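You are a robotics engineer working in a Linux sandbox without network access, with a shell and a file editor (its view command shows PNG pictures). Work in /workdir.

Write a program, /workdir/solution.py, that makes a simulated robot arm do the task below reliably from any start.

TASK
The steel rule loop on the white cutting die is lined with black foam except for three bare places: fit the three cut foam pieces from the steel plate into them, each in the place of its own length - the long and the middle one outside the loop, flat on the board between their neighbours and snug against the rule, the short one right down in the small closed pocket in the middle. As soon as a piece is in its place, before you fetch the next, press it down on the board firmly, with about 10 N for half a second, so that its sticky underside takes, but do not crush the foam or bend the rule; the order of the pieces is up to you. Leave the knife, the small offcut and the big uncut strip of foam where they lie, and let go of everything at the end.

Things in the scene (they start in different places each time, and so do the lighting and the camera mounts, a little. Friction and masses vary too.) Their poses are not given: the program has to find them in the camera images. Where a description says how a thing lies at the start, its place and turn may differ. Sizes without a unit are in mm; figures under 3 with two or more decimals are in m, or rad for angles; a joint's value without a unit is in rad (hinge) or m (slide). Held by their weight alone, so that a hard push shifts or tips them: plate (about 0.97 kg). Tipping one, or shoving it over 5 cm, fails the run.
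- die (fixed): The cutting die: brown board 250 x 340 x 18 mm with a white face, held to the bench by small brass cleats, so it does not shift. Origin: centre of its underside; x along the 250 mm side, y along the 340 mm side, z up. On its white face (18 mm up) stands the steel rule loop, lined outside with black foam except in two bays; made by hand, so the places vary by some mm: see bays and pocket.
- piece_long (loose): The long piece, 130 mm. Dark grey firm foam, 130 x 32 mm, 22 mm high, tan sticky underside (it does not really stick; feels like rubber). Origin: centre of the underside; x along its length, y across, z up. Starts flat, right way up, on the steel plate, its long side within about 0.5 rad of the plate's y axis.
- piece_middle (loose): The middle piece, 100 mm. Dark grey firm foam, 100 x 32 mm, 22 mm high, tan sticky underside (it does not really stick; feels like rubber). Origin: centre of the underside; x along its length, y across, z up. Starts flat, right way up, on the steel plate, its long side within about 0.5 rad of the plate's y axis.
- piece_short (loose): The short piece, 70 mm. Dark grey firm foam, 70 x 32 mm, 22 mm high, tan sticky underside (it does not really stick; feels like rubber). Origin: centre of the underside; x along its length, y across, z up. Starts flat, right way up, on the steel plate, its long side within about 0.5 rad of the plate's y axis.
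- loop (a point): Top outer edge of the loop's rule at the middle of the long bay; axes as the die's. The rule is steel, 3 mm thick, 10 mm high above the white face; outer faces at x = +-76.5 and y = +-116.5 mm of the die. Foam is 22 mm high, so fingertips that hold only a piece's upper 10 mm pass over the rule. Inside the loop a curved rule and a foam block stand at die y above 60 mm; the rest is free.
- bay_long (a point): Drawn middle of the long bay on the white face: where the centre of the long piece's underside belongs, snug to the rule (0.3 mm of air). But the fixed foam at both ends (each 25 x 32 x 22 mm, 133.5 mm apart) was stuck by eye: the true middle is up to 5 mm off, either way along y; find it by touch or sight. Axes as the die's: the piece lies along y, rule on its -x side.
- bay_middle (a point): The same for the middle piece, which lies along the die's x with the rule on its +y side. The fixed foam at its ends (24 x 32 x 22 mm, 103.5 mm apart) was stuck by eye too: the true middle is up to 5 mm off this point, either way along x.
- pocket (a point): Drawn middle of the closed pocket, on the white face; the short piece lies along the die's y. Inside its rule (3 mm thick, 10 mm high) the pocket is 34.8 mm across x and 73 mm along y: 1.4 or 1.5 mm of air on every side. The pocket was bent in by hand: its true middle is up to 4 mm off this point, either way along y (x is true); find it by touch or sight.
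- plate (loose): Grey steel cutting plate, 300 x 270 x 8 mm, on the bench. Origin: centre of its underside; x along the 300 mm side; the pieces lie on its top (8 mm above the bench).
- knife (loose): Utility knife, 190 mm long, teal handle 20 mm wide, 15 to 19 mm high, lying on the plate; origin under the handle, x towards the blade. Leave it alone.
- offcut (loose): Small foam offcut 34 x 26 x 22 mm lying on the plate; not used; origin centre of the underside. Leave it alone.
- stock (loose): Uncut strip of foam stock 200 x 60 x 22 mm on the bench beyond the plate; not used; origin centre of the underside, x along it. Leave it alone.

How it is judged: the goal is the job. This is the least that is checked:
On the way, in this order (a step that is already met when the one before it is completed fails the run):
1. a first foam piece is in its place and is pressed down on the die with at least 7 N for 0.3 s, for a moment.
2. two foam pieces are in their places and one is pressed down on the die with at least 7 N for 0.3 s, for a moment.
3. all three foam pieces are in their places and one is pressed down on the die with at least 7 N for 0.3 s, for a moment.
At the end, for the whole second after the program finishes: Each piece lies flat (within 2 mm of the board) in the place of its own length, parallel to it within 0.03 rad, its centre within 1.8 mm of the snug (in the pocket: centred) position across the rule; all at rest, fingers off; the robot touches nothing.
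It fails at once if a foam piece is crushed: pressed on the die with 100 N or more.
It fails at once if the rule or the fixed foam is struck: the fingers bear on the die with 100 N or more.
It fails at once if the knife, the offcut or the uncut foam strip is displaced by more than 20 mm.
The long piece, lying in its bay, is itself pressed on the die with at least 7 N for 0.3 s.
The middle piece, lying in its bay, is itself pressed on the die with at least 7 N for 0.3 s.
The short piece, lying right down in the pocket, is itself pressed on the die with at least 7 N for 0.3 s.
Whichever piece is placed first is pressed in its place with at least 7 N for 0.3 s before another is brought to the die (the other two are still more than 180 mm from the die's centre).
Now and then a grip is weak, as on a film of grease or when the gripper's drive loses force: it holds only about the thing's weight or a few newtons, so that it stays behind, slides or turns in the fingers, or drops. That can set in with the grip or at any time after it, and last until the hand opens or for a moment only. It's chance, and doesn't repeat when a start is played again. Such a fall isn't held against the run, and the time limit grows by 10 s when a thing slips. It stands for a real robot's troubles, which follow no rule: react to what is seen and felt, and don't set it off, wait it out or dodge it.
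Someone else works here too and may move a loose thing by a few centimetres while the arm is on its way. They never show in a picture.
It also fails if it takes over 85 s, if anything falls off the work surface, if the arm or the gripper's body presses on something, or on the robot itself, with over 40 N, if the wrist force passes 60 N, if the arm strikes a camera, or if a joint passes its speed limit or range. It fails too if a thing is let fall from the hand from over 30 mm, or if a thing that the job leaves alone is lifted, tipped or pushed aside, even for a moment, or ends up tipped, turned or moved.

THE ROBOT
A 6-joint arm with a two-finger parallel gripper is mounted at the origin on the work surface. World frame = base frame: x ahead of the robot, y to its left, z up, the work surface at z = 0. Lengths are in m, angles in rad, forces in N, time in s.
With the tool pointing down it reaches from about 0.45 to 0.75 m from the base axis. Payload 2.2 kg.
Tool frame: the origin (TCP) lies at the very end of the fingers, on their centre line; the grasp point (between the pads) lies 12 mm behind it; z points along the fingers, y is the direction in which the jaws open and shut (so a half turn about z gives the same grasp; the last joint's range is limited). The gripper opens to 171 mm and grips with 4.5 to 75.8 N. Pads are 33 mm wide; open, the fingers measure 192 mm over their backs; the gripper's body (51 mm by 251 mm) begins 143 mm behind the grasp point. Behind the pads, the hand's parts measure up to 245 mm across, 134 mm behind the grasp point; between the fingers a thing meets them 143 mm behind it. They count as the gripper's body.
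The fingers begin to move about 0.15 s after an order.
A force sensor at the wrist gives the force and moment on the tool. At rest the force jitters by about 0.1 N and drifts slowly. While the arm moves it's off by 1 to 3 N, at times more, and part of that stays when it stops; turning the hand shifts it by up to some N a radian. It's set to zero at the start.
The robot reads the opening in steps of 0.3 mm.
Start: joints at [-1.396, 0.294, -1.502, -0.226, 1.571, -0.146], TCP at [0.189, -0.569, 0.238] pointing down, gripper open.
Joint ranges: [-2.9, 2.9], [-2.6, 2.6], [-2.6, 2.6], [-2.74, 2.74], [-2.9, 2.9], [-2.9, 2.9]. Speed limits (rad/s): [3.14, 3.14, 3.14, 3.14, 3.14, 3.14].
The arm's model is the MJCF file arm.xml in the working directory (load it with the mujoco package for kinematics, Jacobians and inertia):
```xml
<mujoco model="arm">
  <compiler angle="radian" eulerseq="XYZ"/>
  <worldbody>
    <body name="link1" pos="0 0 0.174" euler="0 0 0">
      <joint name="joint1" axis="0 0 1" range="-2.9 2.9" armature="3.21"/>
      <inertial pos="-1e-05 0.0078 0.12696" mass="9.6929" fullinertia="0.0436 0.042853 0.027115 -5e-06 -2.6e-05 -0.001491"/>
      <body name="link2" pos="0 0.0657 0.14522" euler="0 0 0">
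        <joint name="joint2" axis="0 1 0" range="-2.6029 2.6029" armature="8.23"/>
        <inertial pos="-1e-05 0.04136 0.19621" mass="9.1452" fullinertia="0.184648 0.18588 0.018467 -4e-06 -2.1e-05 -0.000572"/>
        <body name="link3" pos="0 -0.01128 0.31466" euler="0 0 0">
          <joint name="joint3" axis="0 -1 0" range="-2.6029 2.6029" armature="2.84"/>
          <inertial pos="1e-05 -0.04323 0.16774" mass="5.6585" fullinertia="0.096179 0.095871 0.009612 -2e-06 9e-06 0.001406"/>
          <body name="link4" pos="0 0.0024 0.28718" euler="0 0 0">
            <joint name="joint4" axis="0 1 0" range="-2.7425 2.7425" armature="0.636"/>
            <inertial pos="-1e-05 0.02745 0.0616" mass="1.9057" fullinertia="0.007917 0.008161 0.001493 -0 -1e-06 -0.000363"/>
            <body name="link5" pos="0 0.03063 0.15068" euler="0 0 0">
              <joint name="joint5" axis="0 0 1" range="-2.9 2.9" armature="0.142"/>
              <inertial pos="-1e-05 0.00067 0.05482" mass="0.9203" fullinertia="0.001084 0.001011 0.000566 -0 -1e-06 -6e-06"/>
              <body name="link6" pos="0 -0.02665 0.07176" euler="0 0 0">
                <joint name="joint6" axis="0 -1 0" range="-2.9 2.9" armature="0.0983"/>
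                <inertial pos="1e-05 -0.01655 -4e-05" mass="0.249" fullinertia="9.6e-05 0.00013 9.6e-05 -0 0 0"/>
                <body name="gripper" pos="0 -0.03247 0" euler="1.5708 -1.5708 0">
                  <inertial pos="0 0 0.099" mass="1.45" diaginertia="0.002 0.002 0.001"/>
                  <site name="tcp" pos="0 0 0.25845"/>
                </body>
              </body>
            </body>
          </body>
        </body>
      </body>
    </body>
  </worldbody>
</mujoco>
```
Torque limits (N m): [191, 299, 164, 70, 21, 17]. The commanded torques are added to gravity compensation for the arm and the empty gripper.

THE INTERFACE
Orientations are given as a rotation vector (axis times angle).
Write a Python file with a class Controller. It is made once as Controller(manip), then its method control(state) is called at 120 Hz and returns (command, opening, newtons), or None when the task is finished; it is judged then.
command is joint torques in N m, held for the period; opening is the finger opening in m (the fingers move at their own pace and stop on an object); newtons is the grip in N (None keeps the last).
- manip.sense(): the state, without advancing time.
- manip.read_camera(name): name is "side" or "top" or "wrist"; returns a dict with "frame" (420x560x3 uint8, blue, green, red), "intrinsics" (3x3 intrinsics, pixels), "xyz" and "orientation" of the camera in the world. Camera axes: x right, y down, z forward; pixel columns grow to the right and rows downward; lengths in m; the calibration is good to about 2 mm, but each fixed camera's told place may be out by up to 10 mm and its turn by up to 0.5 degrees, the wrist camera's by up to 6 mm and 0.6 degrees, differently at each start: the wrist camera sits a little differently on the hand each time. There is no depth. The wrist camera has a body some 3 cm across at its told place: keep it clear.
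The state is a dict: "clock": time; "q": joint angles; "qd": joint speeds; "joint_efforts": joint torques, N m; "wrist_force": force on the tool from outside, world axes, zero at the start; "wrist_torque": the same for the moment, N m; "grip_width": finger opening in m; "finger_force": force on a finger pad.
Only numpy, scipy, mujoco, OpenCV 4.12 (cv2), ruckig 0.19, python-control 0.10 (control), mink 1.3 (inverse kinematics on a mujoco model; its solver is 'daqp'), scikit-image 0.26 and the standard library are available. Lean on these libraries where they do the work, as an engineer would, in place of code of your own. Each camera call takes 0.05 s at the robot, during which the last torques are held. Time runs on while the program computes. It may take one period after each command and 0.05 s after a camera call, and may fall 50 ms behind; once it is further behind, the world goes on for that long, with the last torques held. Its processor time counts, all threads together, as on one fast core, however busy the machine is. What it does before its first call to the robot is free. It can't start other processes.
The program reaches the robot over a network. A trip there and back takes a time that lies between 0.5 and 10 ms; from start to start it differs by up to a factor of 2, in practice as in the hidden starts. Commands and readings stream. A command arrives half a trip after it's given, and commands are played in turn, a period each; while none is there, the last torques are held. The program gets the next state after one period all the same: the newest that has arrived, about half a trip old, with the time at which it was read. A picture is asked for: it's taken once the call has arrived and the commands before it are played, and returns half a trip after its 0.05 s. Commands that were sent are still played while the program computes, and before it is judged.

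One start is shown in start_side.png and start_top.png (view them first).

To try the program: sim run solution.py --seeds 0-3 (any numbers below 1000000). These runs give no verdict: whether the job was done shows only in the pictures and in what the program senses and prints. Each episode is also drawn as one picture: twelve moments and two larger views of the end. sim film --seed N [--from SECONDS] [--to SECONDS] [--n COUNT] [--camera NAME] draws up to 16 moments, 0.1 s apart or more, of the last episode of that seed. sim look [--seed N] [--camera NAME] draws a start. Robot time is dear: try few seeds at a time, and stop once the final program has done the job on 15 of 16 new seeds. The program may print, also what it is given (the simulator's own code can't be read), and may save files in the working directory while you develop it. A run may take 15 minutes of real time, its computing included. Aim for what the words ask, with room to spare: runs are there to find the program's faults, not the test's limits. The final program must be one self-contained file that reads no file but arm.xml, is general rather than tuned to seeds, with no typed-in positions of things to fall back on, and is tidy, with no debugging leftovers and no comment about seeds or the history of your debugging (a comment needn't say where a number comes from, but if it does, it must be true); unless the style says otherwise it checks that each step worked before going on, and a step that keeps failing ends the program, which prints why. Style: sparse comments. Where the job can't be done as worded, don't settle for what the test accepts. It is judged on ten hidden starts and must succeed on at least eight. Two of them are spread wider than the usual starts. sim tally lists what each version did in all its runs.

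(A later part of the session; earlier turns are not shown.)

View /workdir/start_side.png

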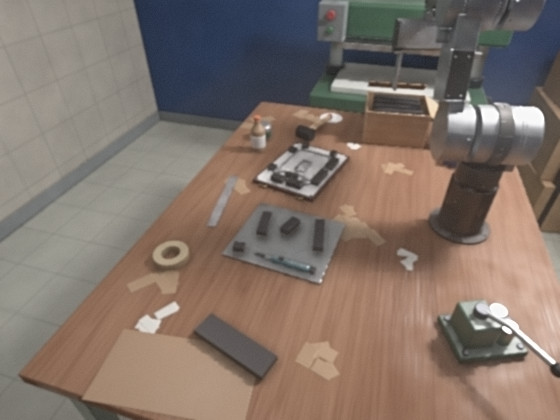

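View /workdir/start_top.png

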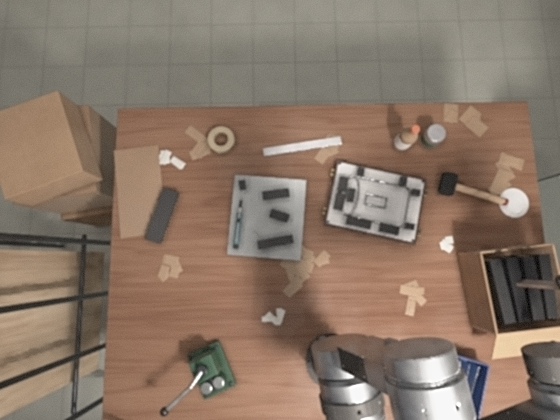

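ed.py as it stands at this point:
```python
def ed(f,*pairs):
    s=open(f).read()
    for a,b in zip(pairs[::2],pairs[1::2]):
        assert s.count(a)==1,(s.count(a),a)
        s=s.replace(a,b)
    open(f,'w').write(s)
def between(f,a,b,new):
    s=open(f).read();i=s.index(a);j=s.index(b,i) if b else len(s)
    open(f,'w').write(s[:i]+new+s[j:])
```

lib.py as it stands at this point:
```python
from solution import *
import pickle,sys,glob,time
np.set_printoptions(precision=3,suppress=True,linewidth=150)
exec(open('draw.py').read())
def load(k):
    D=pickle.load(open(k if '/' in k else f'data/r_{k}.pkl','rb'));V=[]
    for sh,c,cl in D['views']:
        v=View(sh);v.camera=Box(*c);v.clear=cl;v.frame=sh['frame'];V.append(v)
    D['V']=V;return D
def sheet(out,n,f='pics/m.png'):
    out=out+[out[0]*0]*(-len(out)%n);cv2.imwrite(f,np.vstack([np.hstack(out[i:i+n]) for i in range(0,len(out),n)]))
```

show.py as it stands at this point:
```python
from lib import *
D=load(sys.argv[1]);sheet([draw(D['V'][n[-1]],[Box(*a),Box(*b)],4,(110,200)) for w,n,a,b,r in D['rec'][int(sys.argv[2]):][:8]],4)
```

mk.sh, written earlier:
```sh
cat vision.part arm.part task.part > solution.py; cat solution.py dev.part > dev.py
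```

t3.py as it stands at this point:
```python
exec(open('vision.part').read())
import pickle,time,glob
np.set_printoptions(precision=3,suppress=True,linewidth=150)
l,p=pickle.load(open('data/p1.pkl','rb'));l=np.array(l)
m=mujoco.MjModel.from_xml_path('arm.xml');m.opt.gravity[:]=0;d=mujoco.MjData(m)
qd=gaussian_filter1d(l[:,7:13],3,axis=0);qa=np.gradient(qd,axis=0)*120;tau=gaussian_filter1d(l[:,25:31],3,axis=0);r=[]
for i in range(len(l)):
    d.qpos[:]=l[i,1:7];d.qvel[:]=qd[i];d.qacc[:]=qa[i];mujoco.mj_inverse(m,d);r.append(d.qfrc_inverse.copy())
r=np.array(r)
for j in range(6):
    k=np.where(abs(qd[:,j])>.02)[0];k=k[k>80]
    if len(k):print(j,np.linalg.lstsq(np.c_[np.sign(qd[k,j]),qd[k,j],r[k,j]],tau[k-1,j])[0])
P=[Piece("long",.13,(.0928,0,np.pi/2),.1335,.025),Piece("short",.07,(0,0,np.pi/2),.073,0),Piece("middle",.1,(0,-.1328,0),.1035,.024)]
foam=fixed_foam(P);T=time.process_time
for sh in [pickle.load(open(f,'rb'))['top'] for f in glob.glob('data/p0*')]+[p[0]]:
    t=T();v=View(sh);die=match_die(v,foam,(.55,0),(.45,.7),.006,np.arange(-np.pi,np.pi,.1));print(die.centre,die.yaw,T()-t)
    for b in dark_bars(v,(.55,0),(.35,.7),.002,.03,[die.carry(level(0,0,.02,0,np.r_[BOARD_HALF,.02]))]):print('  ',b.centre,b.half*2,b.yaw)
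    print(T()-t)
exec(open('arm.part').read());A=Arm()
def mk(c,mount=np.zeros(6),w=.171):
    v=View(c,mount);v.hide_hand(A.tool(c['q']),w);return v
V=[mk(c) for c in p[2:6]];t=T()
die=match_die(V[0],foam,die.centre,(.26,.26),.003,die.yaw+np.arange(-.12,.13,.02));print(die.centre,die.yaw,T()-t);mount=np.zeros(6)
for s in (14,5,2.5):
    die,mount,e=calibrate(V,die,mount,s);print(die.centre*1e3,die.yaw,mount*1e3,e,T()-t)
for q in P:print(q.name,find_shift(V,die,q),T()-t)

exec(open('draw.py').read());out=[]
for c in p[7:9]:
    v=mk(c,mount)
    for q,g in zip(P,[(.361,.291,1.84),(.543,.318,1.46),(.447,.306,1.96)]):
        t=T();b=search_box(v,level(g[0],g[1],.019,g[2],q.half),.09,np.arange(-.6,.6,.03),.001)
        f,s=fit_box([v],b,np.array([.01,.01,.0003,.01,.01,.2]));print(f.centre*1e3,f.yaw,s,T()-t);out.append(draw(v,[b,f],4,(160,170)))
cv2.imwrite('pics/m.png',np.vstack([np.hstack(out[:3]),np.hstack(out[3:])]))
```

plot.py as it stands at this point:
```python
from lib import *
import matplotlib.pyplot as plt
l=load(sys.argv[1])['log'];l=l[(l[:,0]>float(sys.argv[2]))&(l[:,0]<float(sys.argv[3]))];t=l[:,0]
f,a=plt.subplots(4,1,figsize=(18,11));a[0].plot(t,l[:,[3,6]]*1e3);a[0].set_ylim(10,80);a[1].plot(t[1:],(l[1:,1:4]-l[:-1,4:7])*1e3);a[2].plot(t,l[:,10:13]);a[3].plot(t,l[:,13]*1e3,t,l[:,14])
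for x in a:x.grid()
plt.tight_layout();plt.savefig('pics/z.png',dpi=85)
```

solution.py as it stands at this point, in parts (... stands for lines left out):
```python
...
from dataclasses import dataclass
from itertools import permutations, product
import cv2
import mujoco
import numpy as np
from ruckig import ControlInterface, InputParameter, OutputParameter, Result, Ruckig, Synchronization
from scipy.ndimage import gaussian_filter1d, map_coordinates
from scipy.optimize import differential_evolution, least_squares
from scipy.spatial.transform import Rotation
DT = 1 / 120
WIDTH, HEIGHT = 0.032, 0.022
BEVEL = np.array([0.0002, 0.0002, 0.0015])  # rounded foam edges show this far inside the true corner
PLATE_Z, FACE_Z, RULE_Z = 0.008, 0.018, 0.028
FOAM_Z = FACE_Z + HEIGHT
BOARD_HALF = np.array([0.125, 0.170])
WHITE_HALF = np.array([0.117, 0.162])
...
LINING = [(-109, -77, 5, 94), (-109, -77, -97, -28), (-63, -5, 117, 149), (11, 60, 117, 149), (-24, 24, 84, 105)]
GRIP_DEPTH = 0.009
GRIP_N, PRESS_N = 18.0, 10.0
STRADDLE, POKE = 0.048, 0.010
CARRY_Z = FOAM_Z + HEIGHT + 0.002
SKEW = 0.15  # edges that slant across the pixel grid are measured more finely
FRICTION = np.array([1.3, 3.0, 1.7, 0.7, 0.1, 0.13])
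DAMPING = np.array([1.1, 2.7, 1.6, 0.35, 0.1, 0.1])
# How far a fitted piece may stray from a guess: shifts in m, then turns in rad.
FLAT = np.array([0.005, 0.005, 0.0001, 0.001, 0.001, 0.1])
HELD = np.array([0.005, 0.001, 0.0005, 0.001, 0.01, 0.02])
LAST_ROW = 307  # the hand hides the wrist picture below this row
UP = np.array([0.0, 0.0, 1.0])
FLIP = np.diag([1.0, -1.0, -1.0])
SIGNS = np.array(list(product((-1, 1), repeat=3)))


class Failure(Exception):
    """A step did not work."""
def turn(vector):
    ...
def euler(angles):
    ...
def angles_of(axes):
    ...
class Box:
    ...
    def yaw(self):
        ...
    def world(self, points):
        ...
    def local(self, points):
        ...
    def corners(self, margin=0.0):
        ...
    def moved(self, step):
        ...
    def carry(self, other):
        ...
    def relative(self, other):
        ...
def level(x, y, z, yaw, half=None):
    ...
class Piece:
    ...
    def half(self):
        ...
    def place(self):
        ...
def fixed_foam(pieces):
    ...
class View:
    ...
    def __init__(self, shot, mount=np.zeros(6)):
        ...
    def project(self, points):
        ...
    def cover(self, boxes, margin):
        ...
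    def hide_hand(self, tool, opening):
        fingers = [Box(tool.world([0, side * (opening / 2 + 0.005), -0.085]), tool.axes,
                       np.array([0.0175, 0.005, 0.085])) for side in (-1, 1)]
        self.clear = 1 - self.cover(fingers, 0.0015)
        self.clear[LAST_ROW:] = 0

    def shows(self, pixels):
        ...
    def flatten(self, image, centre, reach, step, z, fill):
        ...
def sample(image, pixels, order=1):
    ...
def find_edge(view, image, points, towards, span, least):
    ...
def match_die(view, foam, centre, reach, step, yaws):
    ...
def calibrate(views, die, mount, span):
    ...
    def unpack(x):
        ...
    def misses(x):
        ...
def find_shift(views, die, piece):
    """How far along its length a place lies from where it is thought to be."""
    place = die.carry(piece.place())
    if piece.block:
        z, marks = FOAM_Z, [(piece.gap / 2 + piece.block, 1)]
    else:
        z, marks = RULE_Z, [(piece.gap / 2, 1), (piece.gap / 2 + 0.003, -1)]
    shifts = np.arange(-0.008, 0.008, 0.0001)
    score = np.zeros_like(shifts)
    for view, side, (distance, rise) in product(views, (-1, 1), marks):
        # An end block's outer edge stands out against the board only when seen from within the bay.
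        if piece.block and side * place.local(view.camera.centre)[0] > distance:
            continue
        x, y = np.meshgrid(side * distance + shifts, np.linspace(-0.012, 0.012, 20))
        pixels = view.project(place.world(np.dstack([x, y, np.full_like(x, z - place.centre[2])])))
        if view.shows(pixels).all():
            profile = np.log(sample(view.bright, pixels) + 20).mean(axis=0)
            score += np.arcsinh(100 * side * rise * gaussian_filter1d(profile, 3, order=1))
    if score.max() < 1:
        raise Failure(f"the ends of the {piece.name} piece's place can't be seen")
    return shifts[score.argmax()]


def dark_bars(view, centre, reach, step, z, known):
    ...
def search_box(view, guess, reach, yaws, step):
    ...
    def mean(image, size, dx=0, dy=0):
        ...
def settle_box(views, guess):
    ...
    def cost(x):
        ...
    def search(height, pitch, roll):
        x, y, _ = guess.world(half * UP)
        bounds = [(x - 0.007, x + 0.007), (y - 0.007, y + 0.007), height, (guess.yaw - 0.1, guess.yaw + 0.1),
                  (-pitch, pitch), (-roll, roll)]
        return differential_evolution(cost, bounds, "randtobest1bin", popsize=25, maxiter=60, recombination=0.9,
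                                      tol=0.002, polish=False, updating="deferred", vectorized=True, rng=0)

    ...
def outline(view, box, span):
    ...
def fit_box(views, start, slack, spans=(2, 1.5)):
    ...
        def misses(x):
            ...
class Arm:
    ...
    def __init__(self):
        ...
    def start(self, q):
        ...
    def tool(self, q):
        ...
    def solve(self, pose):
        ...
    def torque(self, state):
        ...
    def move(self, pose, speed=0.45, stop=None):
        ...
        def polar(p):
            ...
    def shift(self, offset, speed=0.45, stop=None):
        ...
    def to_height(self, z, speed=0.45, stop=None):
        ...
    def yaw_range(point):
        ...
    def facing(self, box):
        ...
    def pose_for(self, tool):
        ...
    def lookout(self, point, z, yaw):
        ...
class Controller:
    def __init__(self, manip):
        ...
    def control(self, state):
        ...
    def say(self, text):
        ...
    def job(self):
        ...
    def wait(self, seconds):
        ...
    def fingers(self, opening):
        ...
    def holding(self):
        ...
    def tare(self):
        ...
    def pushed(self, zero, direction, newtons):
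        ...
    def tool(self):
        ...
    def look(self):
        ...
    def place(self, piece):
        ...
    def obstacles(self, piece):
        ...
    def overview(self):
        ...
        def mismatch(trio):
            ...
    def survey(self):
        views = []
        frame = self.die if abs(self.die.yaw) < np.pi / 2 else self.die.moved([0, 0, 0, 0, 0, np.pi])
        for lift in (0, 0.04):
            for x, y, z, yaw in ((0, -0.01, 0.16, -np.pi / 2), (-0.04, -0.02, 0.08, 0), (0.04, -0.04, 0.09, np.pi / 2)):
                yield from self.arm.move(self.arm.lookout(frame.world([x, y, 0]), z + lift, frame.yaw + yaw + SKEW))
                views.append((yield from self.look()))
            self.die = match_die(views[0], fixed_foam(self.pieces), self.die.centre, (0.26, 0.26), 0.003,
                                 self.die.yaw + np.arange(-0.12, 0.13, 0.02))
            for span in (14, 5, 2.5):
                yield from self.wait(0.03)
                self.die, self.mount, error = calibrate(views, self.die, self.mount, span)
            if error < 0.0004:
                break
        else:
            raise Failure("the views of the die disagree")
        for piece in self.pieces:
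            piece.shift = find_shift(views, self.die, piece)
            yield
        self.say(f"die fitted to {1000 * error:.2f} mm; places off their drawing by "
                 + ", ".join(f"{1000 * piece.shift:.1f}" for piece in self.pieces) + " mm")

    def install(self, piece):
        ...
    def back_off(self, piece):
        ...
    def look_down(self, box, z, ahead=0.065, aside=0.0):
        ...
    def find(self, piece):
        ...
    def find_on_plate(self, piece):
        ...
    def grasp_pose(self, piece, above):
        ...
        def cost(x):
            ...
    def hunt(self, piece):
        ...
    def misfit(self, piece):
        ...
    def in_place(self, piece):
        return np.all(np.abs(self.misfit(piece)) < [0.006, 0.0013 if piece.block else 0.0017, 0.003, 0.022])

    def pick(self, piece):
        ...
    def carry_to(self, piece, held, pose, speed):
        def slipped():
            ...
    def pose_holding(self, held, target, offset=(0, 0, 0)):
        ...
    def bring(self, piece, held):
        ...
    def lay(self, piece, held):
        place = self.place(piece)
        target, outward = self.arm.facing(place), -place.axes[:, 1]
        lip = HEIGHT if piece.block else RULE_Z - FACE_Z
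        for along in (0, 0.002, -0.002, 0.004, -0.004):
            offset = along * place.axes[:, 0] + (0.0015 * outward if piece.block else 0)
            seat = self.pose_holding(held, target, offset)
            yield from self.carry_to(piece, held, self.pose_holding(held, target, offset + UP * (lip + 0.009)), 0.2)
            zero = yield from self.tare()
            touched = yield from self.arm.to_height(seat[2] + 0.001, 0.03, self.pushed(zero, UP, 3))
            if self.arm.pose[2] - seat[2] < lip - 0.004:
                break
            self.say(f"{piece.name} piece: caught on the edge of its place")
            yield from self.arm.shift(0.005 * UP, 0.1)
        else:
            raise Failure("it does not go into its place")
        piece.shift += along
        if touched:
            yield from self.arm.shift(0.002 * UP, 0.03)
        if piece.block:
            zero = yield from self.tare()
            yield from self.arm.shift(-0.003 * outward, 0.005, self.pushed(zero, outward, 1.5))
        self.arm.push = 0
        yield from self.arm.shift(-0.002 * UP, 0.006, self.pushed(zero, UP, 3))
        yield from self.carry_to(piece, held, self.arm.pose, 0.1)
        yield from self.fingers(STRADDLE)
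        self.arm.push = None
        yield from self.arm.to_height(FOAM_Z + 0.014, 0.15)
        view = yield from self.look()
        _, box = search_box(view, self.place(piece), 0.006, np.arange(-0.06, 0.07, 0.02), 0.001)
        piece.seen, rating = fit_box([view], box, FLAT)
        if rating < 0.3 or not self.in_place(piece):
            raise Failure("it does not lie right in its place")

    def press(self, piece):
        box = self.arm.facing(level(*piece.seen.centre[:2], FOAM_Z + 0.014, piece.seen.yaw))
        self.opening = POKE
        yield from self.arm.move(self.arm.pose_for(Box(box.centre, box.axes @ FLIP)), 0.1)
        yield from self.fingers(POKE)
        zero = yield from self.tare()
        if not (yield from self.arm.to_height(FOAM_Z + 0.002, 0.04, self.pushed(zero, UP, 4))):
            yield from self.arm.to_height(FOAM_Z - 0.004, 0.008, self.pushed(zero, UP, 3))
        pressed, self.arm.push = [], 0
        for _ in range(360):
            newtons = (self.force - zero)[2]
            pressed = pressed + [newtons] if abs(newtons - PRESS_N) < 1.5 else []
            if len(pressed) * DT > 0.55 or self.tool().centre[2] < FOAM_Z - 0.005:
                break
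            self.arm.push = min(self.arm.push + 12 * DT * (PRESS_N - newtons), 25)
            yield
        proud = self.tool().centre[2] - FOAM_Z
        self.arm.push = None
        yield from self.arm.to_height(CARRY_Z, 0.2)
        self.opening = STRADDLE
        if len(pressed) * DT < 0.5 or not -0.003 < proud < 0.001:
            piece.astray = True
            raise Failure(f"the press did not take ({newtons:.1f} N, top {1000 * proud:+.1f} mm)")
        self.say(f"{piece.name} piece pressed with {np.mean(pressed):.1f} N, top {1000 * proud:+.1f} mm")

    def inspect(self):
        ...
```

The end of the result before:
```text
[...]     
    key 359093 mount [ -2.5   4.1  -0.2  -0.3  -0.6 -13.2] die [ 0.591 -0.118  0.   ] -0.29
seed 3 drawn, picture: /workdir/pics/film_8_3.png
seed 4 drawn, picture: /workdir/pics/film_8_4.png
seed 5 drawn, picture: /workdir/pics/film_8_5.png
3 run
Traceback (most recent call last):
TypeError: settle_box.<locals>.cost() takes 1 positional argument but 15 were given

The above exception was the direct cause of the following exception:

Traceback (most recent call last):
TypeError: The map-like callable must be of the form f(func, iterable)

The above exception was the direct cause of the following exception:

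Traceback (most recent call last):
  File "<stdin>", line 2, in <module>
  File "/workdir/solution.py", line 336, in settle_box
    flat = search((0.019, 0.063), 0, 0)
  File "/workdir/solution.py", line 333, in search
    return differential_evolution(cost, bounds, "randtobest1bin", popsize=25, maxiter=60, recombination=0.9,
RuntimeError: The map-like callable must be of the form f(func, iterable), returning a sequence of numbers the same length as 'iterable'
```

```bash
cd /workdir; python - <<'E'
from ed import *
ed('vision.part','''bounds, "randtobest1bin", popsize=25, maxiter=60, recombination=0.9,
                                      tol=0.002,''','''bounds, strategy="randtobest1bin", popsize=25, maxiter=60, tol=0.002,
                                      recombination=0.9,''')
ed('dev.part','traceback.format_exc()','traceback.format_exc()[-900:]')
E
sh mk.sh; cat > pk.py <<'E'
from lib import *
out=[]
for k in sys.argv[1:]:
    D=load(k);die=Box(*D['die'])
    for v in D['V'][1:4]:
        X,Y=np.meshgrid(np.arange(-.026,.026,.00025),np.arange(.056,-.056,-.00025));uv=v.project(die.world(np.dstack([X,Y,X*0+.028]))).astype('f4')
        im=cv2.remap(v.frame,uv,None,cv2.INTER_CUBIC)
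        for y in (-39.5,-36.5,36.5,39.5):
            r=int(round((56-y-D['shift'][0]*1e3)*4));cv2.line(im,(0,r),(20,r),(0,0,255))
        out.append(im)
sheet(out,9,'pics/z.png')
E
python pk.py 353177 354502 382942 370687 359093; python show.py 359093 0
```

View /workdir/pics/z.png

View /workdir/pics/m.png

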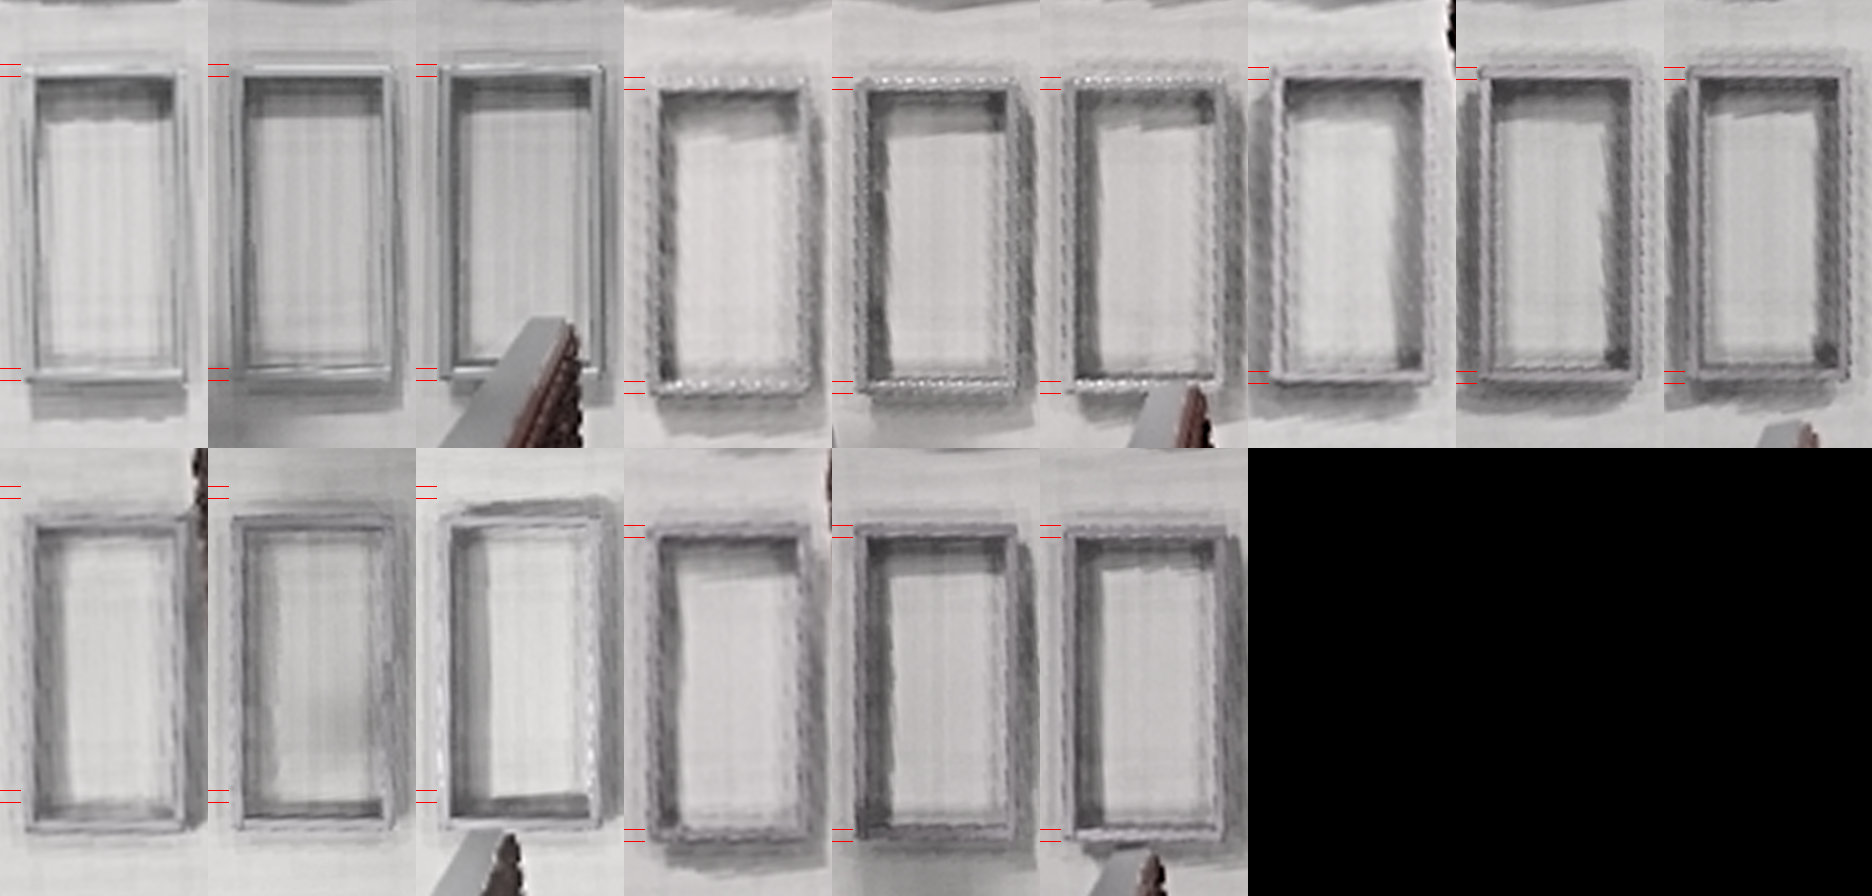

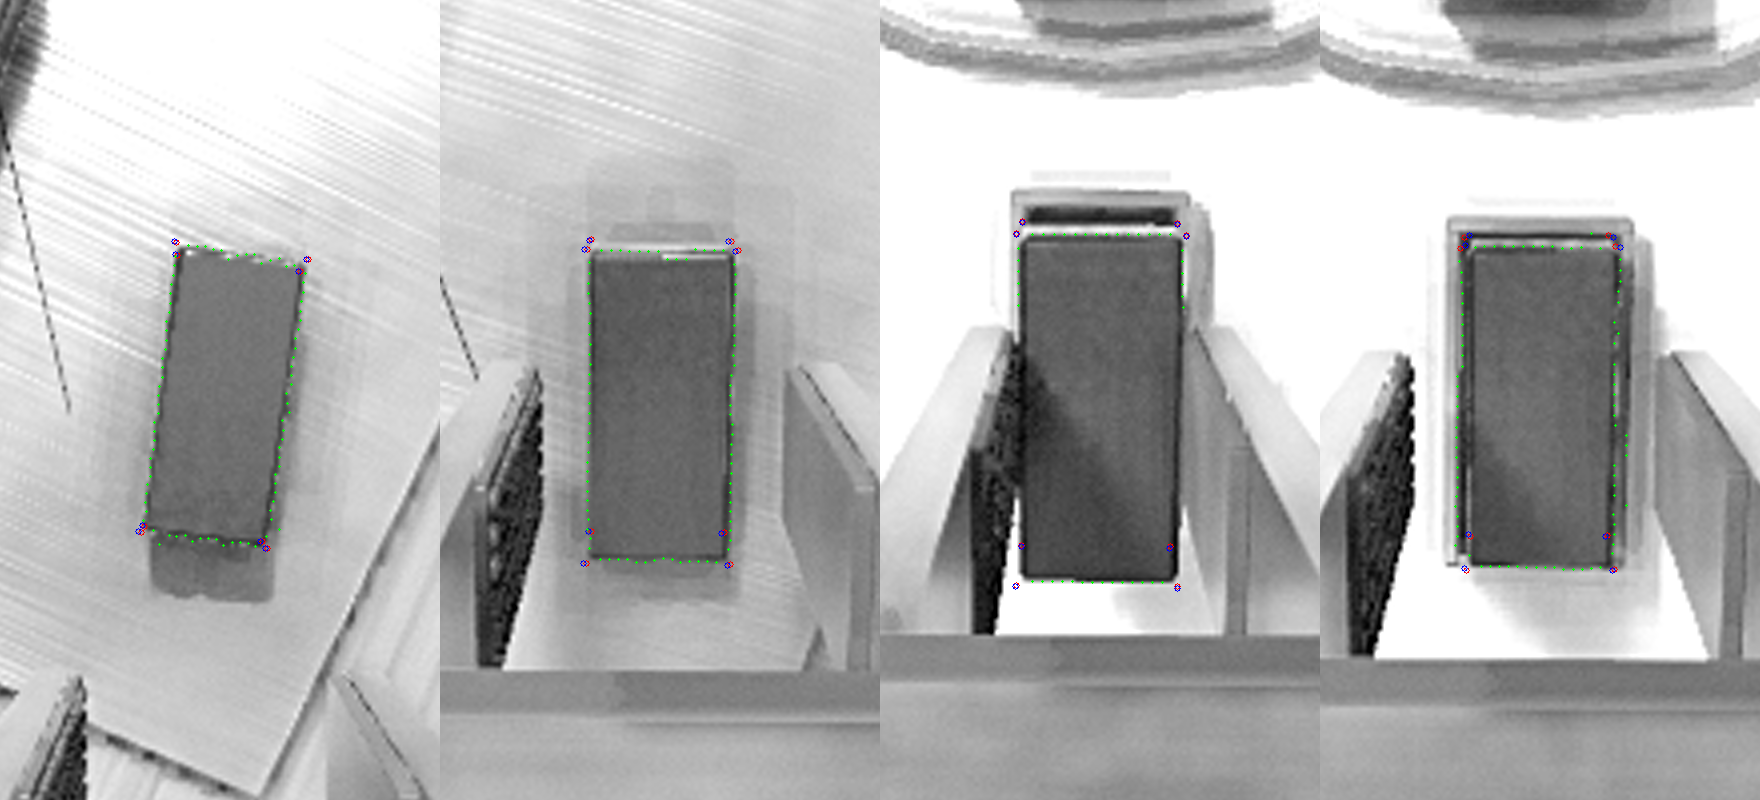

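```bash
cd /workdir; python - <<'E'
from ed import *
ed('vision.part',
'z, marks = FOAM_Z, [','z, limit, marks = FOAM_Z, 0.006, [',
'z, marks = RULE_Z, [(piece.gap / 2, 1), (piece.gap / 2 + 0.003, -1)]','z, limit, marks = RULE_Z, 0.0048, [(piece.gap / 2, 1), (piece.gap / 2 + 0.003, -0.25)]',
'np.arange(-0.008, 0.008, 0.0001)','np.arange(-limit, limit, 0.0001)',
'np.arcsinh(100 * side * rise * gaussian','rise * np.arcsinh(100 * side * gaussian',
'LAST_ROW = 307  # the hand hides the wrist picture below this row\n','',
'self.clear[LAST_ROW:] = 0','palm_row = self.project(tool.world([0.023, 0, -0.155]))[1]\n        self.clear[int(palm_row):] = 0',
'ftol=1e-4','ftol=1e-6',
'UP = np.array','SURVEY = [(-0.01, 0.01, 0.16, -np.pi / 2), (-0.04, -0.13, 0.11, 0), (0.08, -0.04, 0.11, np.pi / 2),\n          (0.01, -0.06, 0.075, np.pi / 2)]  # tool x, y, z, yaw over the die\nUP = np.array')
ed('task.part','((0, -0.01, 0.16, -np.pi / 2), (-0.04, -0.02, 0.08, 0), (0.04, -0.04, 0.09, np.pi / 2))','SURVEY',
'0.006, np.arange(-0.06, 0.07, 0.02), 0.001','0.006, [0], 0.001',
'        return np.all(np.abs(self.misfit(piece)) < [0.006, 0.0013 if piece.block else 0.0017, 0.003, 0.022])',
'        across, yaw = (0.0013, 0.02) if piece.block else (0.002, 0.027)\n        return np.all(np.abs(self.misfit(piece)) < [0.006, across, 0.004, yaw])',
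'12 * DT * (PRESS_N','20 * DT * (PRESS_N')
E
sh mk.sh; python - <<'E'
from lib import *
D=load('354502');w,n,a,b,r=D['rec'][9];t=time.process_time();b,s=settle_box([D['V'][i] for i in n],Box(*a));print(b.centre,angles_of(b.axes),s,time.process_time()-t)
C=Controller(None)
for k in '353177 354502 382942 370687 359093'.split():
    D=load(k);die=Box(*D['die']);o=[]
    for V in ([D['V'][1:4]]+[[v] for v in D['V'][1:4]]):
        try:o.append(find_shift(V,die,C.pieces[0])*1e3)
        except Failure:o.append(np.nan)
    print(np.array(o),D['shift'][0])
E
```

```text
[ 0.614 -0.198  0.038] [1. 0. 0.] 0.9399949312210083 0.27239583099999987
[0.5 0.5 0.5 0.8] 0.0004999999999999484
[-2.8 -2.8 -2.8 -2.6] -0.0027000000000000322
[-0.3 -0.4 -0.3  0.1] -0.00030000000000004676
[ 0.2 -0.3  0.1  0.5] 0.00689999999999991
[-2.7  nan -2.7 -2.8] -0.0027000000000000322
```

```bash
cd /workdir; sim run dev.py --seeds 4-7 > o1.txt; cat o1.txt
```

```text
seed 4: ran (68.3 s, 0.53 s of it while the program computed)
  peaks (forces smoothed over 0.04 s; joint_speed as a share of its limit): {'wrist_N': 14.24, 'joint_speed': 0.67}
  printed:
      6.2 s  die fitted to 0.13 mm; places off their drawing by 0.1, -2.0, -2.5 mm
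          fit find_on_plate [597.7 238.7  19. ] [1.393 0.    0.   ] 0.96
          fit find [597.6 238.9  19. ] [ 1.389 -0.     0.   ] 0.93
          fit bring [ 561.7 -179.9   61.8] [ 0.983 -0.004  0.   ] 1.0
          fit lay [ 562.  -180.6   29. ] [ 0.988 -0.     0.   ] 0.55
     18.5 s  short piece pressed with 10.8 N, top +0.0 mm
          fit find_on_plate [507.1 234.2  19. ] [1.639 0.    0.   ] 0.89
          fit find [507.2 234.   19. ] [1.638 0.    0.   ] 1.0
     23.0 s  long piece: it slipped out of the fingers
          settle [505.9 234.2  18. ] [1.637 0.    0.   ] 0.93
          fit find [505.7 233.8  18. ] [ 1.64  0.   -0.  ] 1.0
     31.9 s  long piece: it slipped out of the fingers
          settle [504.4 233.3  18.3] [1.631 0.    0.   ] 0.92
          fit find [504.5 233.6  18.3] [ 1.637 -0.     0.   ] 1.0
          fit bring [ 602.6 -209.9   62.1] [ 0.985  0.    -0.   ] 1.0
          fit lay [ 637.7 -233.2   29. ] [0.988 0.    0.   ] 0.84
     51.3 s  long piece pressed with 10.6 N, top +0.1 mm
          fit find_on_plate [681.9 230.6  19. ] [1.516 0.    0.   ] 0.92
          fit find [682.  231.1  19. ] [ 1.512 -0.     0.   ] 0.83
          fit bring [ 509.5 -254.8   61.9] [-0.589  0.001  0.   ] 1.0
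          fit lay [ 486.3 -289.7   29. ] [-0.585 -0.     0.   ] 0.5
     66.0 s  middle piece pressed with 10.8 N, top +0.0 mm
          fit inspect [ 561.9 -180.4   29. ] [ 0.986 -0.     0.   ] 0.72
     67.0 s  short piece: -0.7 mm across, +4 mrad
          fit inspect [ 637.2 -233.4   29. ] [0.985 0.    0.   ] 0.41
     67.0 s  long piece: -0.0 mm across, +4 mrad
          fit inspect [ 486.  -289.2   29. ] [-0.587 -0.     0.   ] 1.0
     67.0 s  middle piece: +0.3 mm across, +1 mrad
     67.0 s  done: all three pieces are in place and pressed
    key 370687 mount [-1.1  2.1 -3.1  3.6 -0.1  4.7] die [ 0.561 -0.18   0.   ] -0.59
seed 5: ran (56.68 s, 0.4 s of it while the program computed)
  peaks (forces smoothed over 0.04 s; joint_speed as a share of its limit): {'wrist_N': 15.14, 'joint_speed': 0.67}
  printed:
      6.3 s  die fitted to 0.12 mm; places off their drawing by -2.2, -2.2, -3.1 mm
          fit find_on_plate [634.1 213.7  19. ] [ 1.817  0.    -0.   ] 0.86
          fit find [634.2 213.8  19. ] [ 1.813 -0.     0.   ] 1.0
          fit bring [ 590.7 -120.1   61.8] [ 1.271 -0.     0.   ] 1.0
          fit lay [ 594.  -121.8   29. ] [ 1.27  0.   -0.  ] 0.49
     15.2 s  short piece: it does not lie right in its place
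          settle [ 590.  -120.6   32. ] [1.272 0.    0.   ] 0.87
          fit find [ 589.6 -120.    32. ] [ 1.278 -0.    -0.   ] 0.47
     25.4 s  short piece pressed with 9.5 N, top +0.1 mm
          fit find_on_plate [537.8 231.7  19. ] [ 1.551 -0.     0.   ] 0.91
          fit find [538.  231.9  19. ] [1.551 0.    0.   ] 0.92
          fit bring [ 639.1 -135.4   62.1] [ 1.271e+00  1.000e-03 -0.000e+00] 0.91
          fit lay [ 680.4 -143.9   29. ] [ 1.272 -0.    -0.   ] 1.0
     39.9 s  long piece pressed with 10.8 N, top +0.1 mm
          fit find_on_plate [450.4 232.6  19. ] [ 1.626 -0.     0.   ] 0.95
          fit find [450.5 232.7  19. ] [ 1.624 -0.     0.   ] 1.0
          fit bring [ 561.5 -204.3   62.1] [-0.298  0.     0.   ] 0.86
          fit lay [ 549.4 -244.4   29. ] [-0.302  0.     0.   ] 0.44
     54.4 s  middle piece pressed with 9.0 N, top +0.1 mm
          fit inspect [ 591.7 -120.9   32. ] [ 1.274  0.    -0.   ] 0.77
     55.3 s  short piece: +0.3 mm across, +1 mrad
          fit inspect [ 680.1 -143.6   29. ] [ 1.272 -0.     0.   ] 0.52
     55.3 s  long piece: -0.2 mm across, +1 mrad
          fit inspect [ 551.  -244.7   29. ] [-0.296  0.     0.   ] 0.96
     55.3 s  middle piece: +0.1 mm across, -2 mrad
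     55.3 s  done: all three pieces are in place and pressed
    key 359093 mount [-2.3  4.  -0.2  0.2 -1.1 -6.9] die [ 0.591 -0.118  0.   ] -0.3
seed 6: ran (68.33 s, 0.76 s of it while the program computed)
  peaks (forces smoothed over 0.04 s; joint_speed as a share of its limit): {'wrist_N': 13.42, 'joint_speed': 0.72}
  printed:
      6.1 s  die fitted to 0.12 mm; places off their drawing by 2.5, 0.0, -1.0 mm
          fit find_on_plate [439.5 218.2  19. ] [1.262 0.    0.   ] 0.91
          fit find [439.5 218.4  19. ] [ 1.258 -0.     0.   ] 1.0
          fit bring [ 465.  -197.2   61.8] [ 1.393 -0.006 -0.   ] 1.0
          fit lay [ 465.1 -197.5   29. ] [ 1.403 -0.    -0.   ] 0.67
     19.5 s  short piece pressed with 9.4 N, top +0.1 mm
          fit find_on_plate [350.9 233.3  19. ] [ 1.627 -0.     0.   ] 0.92
          fit find [350.9 233.4  19. ] [ 1.627 -0.     0.   ] 0.98
     24.4 s  long piece: it slipped out of the fingers
          settle [349.6 232.1  18.3] [1.628 0.    0.   ] 0.93
          fit find [349.5 232.5  18.2] [ 1.627 -0.     0.   ] 1.0
          fit bring [ 514.5 -208.3   62.1] [1.396e+00 1.000e-03 0.000e+00] 0.95
          fit lay [ 555.7 -215.3   29. ] [ 1.396 -0.     0.   ] 0.88
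     43.1 s  long piece pressed with 9.0 N, top +0.1 mm
          fit find_on_plate [482.6 334.3  19. ] [-2.645  0.    -0.   ] 0.16
          fit find_on_plate [529.  340.3  19. ] [-2.387  0.    -0.   ] 0.29
          fit find_on_plate [546.3 358.   19. ] [-2.927  0.    -0.   ] 0.22
          settle [534.3 214.5  18.7] [1.702 0.    0.   ] 0.99
          fit find [534.3 214.4  18.7] [1.705 0.    0.   ] 0.92
          fit bring [ 447.5 -289.2   61.8] [-0.174 -0.001  0.   ] 0.64
          fit lay [ 440.8 -330.6   29. ] [-0.177 -0.    -0.   ] 0.5
     66.1 s  middle piece pressed with 9.1 N, top +0.1 mm
          fit inspect [ 464.5 -197.7   29. ] [ 1.394 -0.    -0.   ] 0.5
     67.0 s  short piece: -0.4 mm across, +9 mrad
          fit inspect [ 555.4 -215.7   29. ] [ 1.395 -0.     0.   ] 0.47
     67.0 s  long piece: +0.1 mm across, +1 mrad
          fit inspect [ 440.1 -330.3   29. ] [-0.177 -0.     0.   ] 1.0
     67.0 s  middle piece: +0.2 mm across, -1 mrad
     67.0 s  done: all three pieces are in place and pressed
    key 349135 mount [-2.9 -1.3  5.2  4.4  0.9  2.1] die [ 0.464 -0.2    0.   ] -0.18
seed 7: ran (69.49 s, 0.62 s of it while the program computed)
  peaks (forces smoothed over 0.04 s; joint_speed as a share of its limit): {'wrist_N': 14.59, 'joint_speed': 0.67}
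  printed:
      6.5 s  die fitted to 0.13 mm; places off their drawing by -1.9, 2.2, 3.1 mm
          fit find_on_plate [396.2 364.   19. ] [ 2.  0. -0.] 0.98
          fit find [396.3 364.   19. ] [ 2.001 -0.     0.   ] 1.0
          fit bring [592.  -75.5  62. ] [ 1.187 -0.004 -0.   ] 0.9
          fit lay [592.9 -76.3  29. ] [ 1.189  0.    -0.   ] 0.97
     19.0 s  short piece pressed with 9.8 N, top +0.1 mm
          fit find_on_plate [474.3 390.1  19. ] [1.725 0.    0.   ] 0.89
          fit find [474.4 390.2  19. ] [ 1.725 -0.     0.   ] 0.82
     23.6 s  long piece: it slipped out of the fingers
          settle [472.8 390.2  19. ] [1.724 0.    0.   ] 0.96
          fit find [473.1 389.6  19. ] [ 1.722 -0.     0.   ] 0.8
          fit bring [640.7 -91.4  62.1] [ 1.188  0.    -0.   ] 0.96
          fit lay [ 681.2 -102.9   29. ] [ 1.188 -0.     0.   ] 0.54
     43.0 s  long piece pressed with 10.4 N, top +0.1 mm
          fit find_on_plate [564.5 417.5  19. ] [ 1.617  0.    -0.   ] 0.87
          fit find [564.8 417.6  19. ] [ 1.618 -0.    -0.   ] 0.98
     47.5 s  middle piece: it slipped out of the fingers
          settle [563.2 417.3  17.6] [1.618 0.    0.   ] 0.95
          fit find [563.4 417.3  17.6] [ 1.618  0.    -0.   ] 0.92
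          fit bring [ 561.7 -159.2   61.8] [-0.385  0.     0.   ] 1.0
          fit lay [ 543.1 -197.    29. ] [-0.384  0.     0.   ] 0.5
     67.2 s  middle piece pressed with 10.9 N, top +0.0 mm
          fit inspect [592.8 -76.1  29. ] [ 1.189  0.    -0.   ] 0.82
     68.2 s  short piece: -1.0 mm across, +3 mrad
          fit inspect [ 681. -102.   29.] [ 1.185 -0.    -0.   ] 0.51
     68.2 s  long piece: +0.1 mm across, +2 mrad
          fit inspect [ 542.9 -196.8   29. ] [-0.385  0.     0.   ] 0.54
     68.2 s  middle piece: +0.1 mm across, +1 mrad
     68.2 s  done: all three pieces are in place and pressed
    key 337034 mount [ 1.4  0.   2.3  7.6 -4.6  4.3] die [ 0.593 -0.074  0.   ] -0.38
seed 4 drawn, picture: /workdir/pics/film_12_4.png
seed 5 drawn, picture: /workdir/pics/film_12_5.png
seed 6 drawn, picture: /workdir/pics/film_12_6.png
seed 7 drawn, picture: /workdir/pics/film_12_7.png
4 run
```

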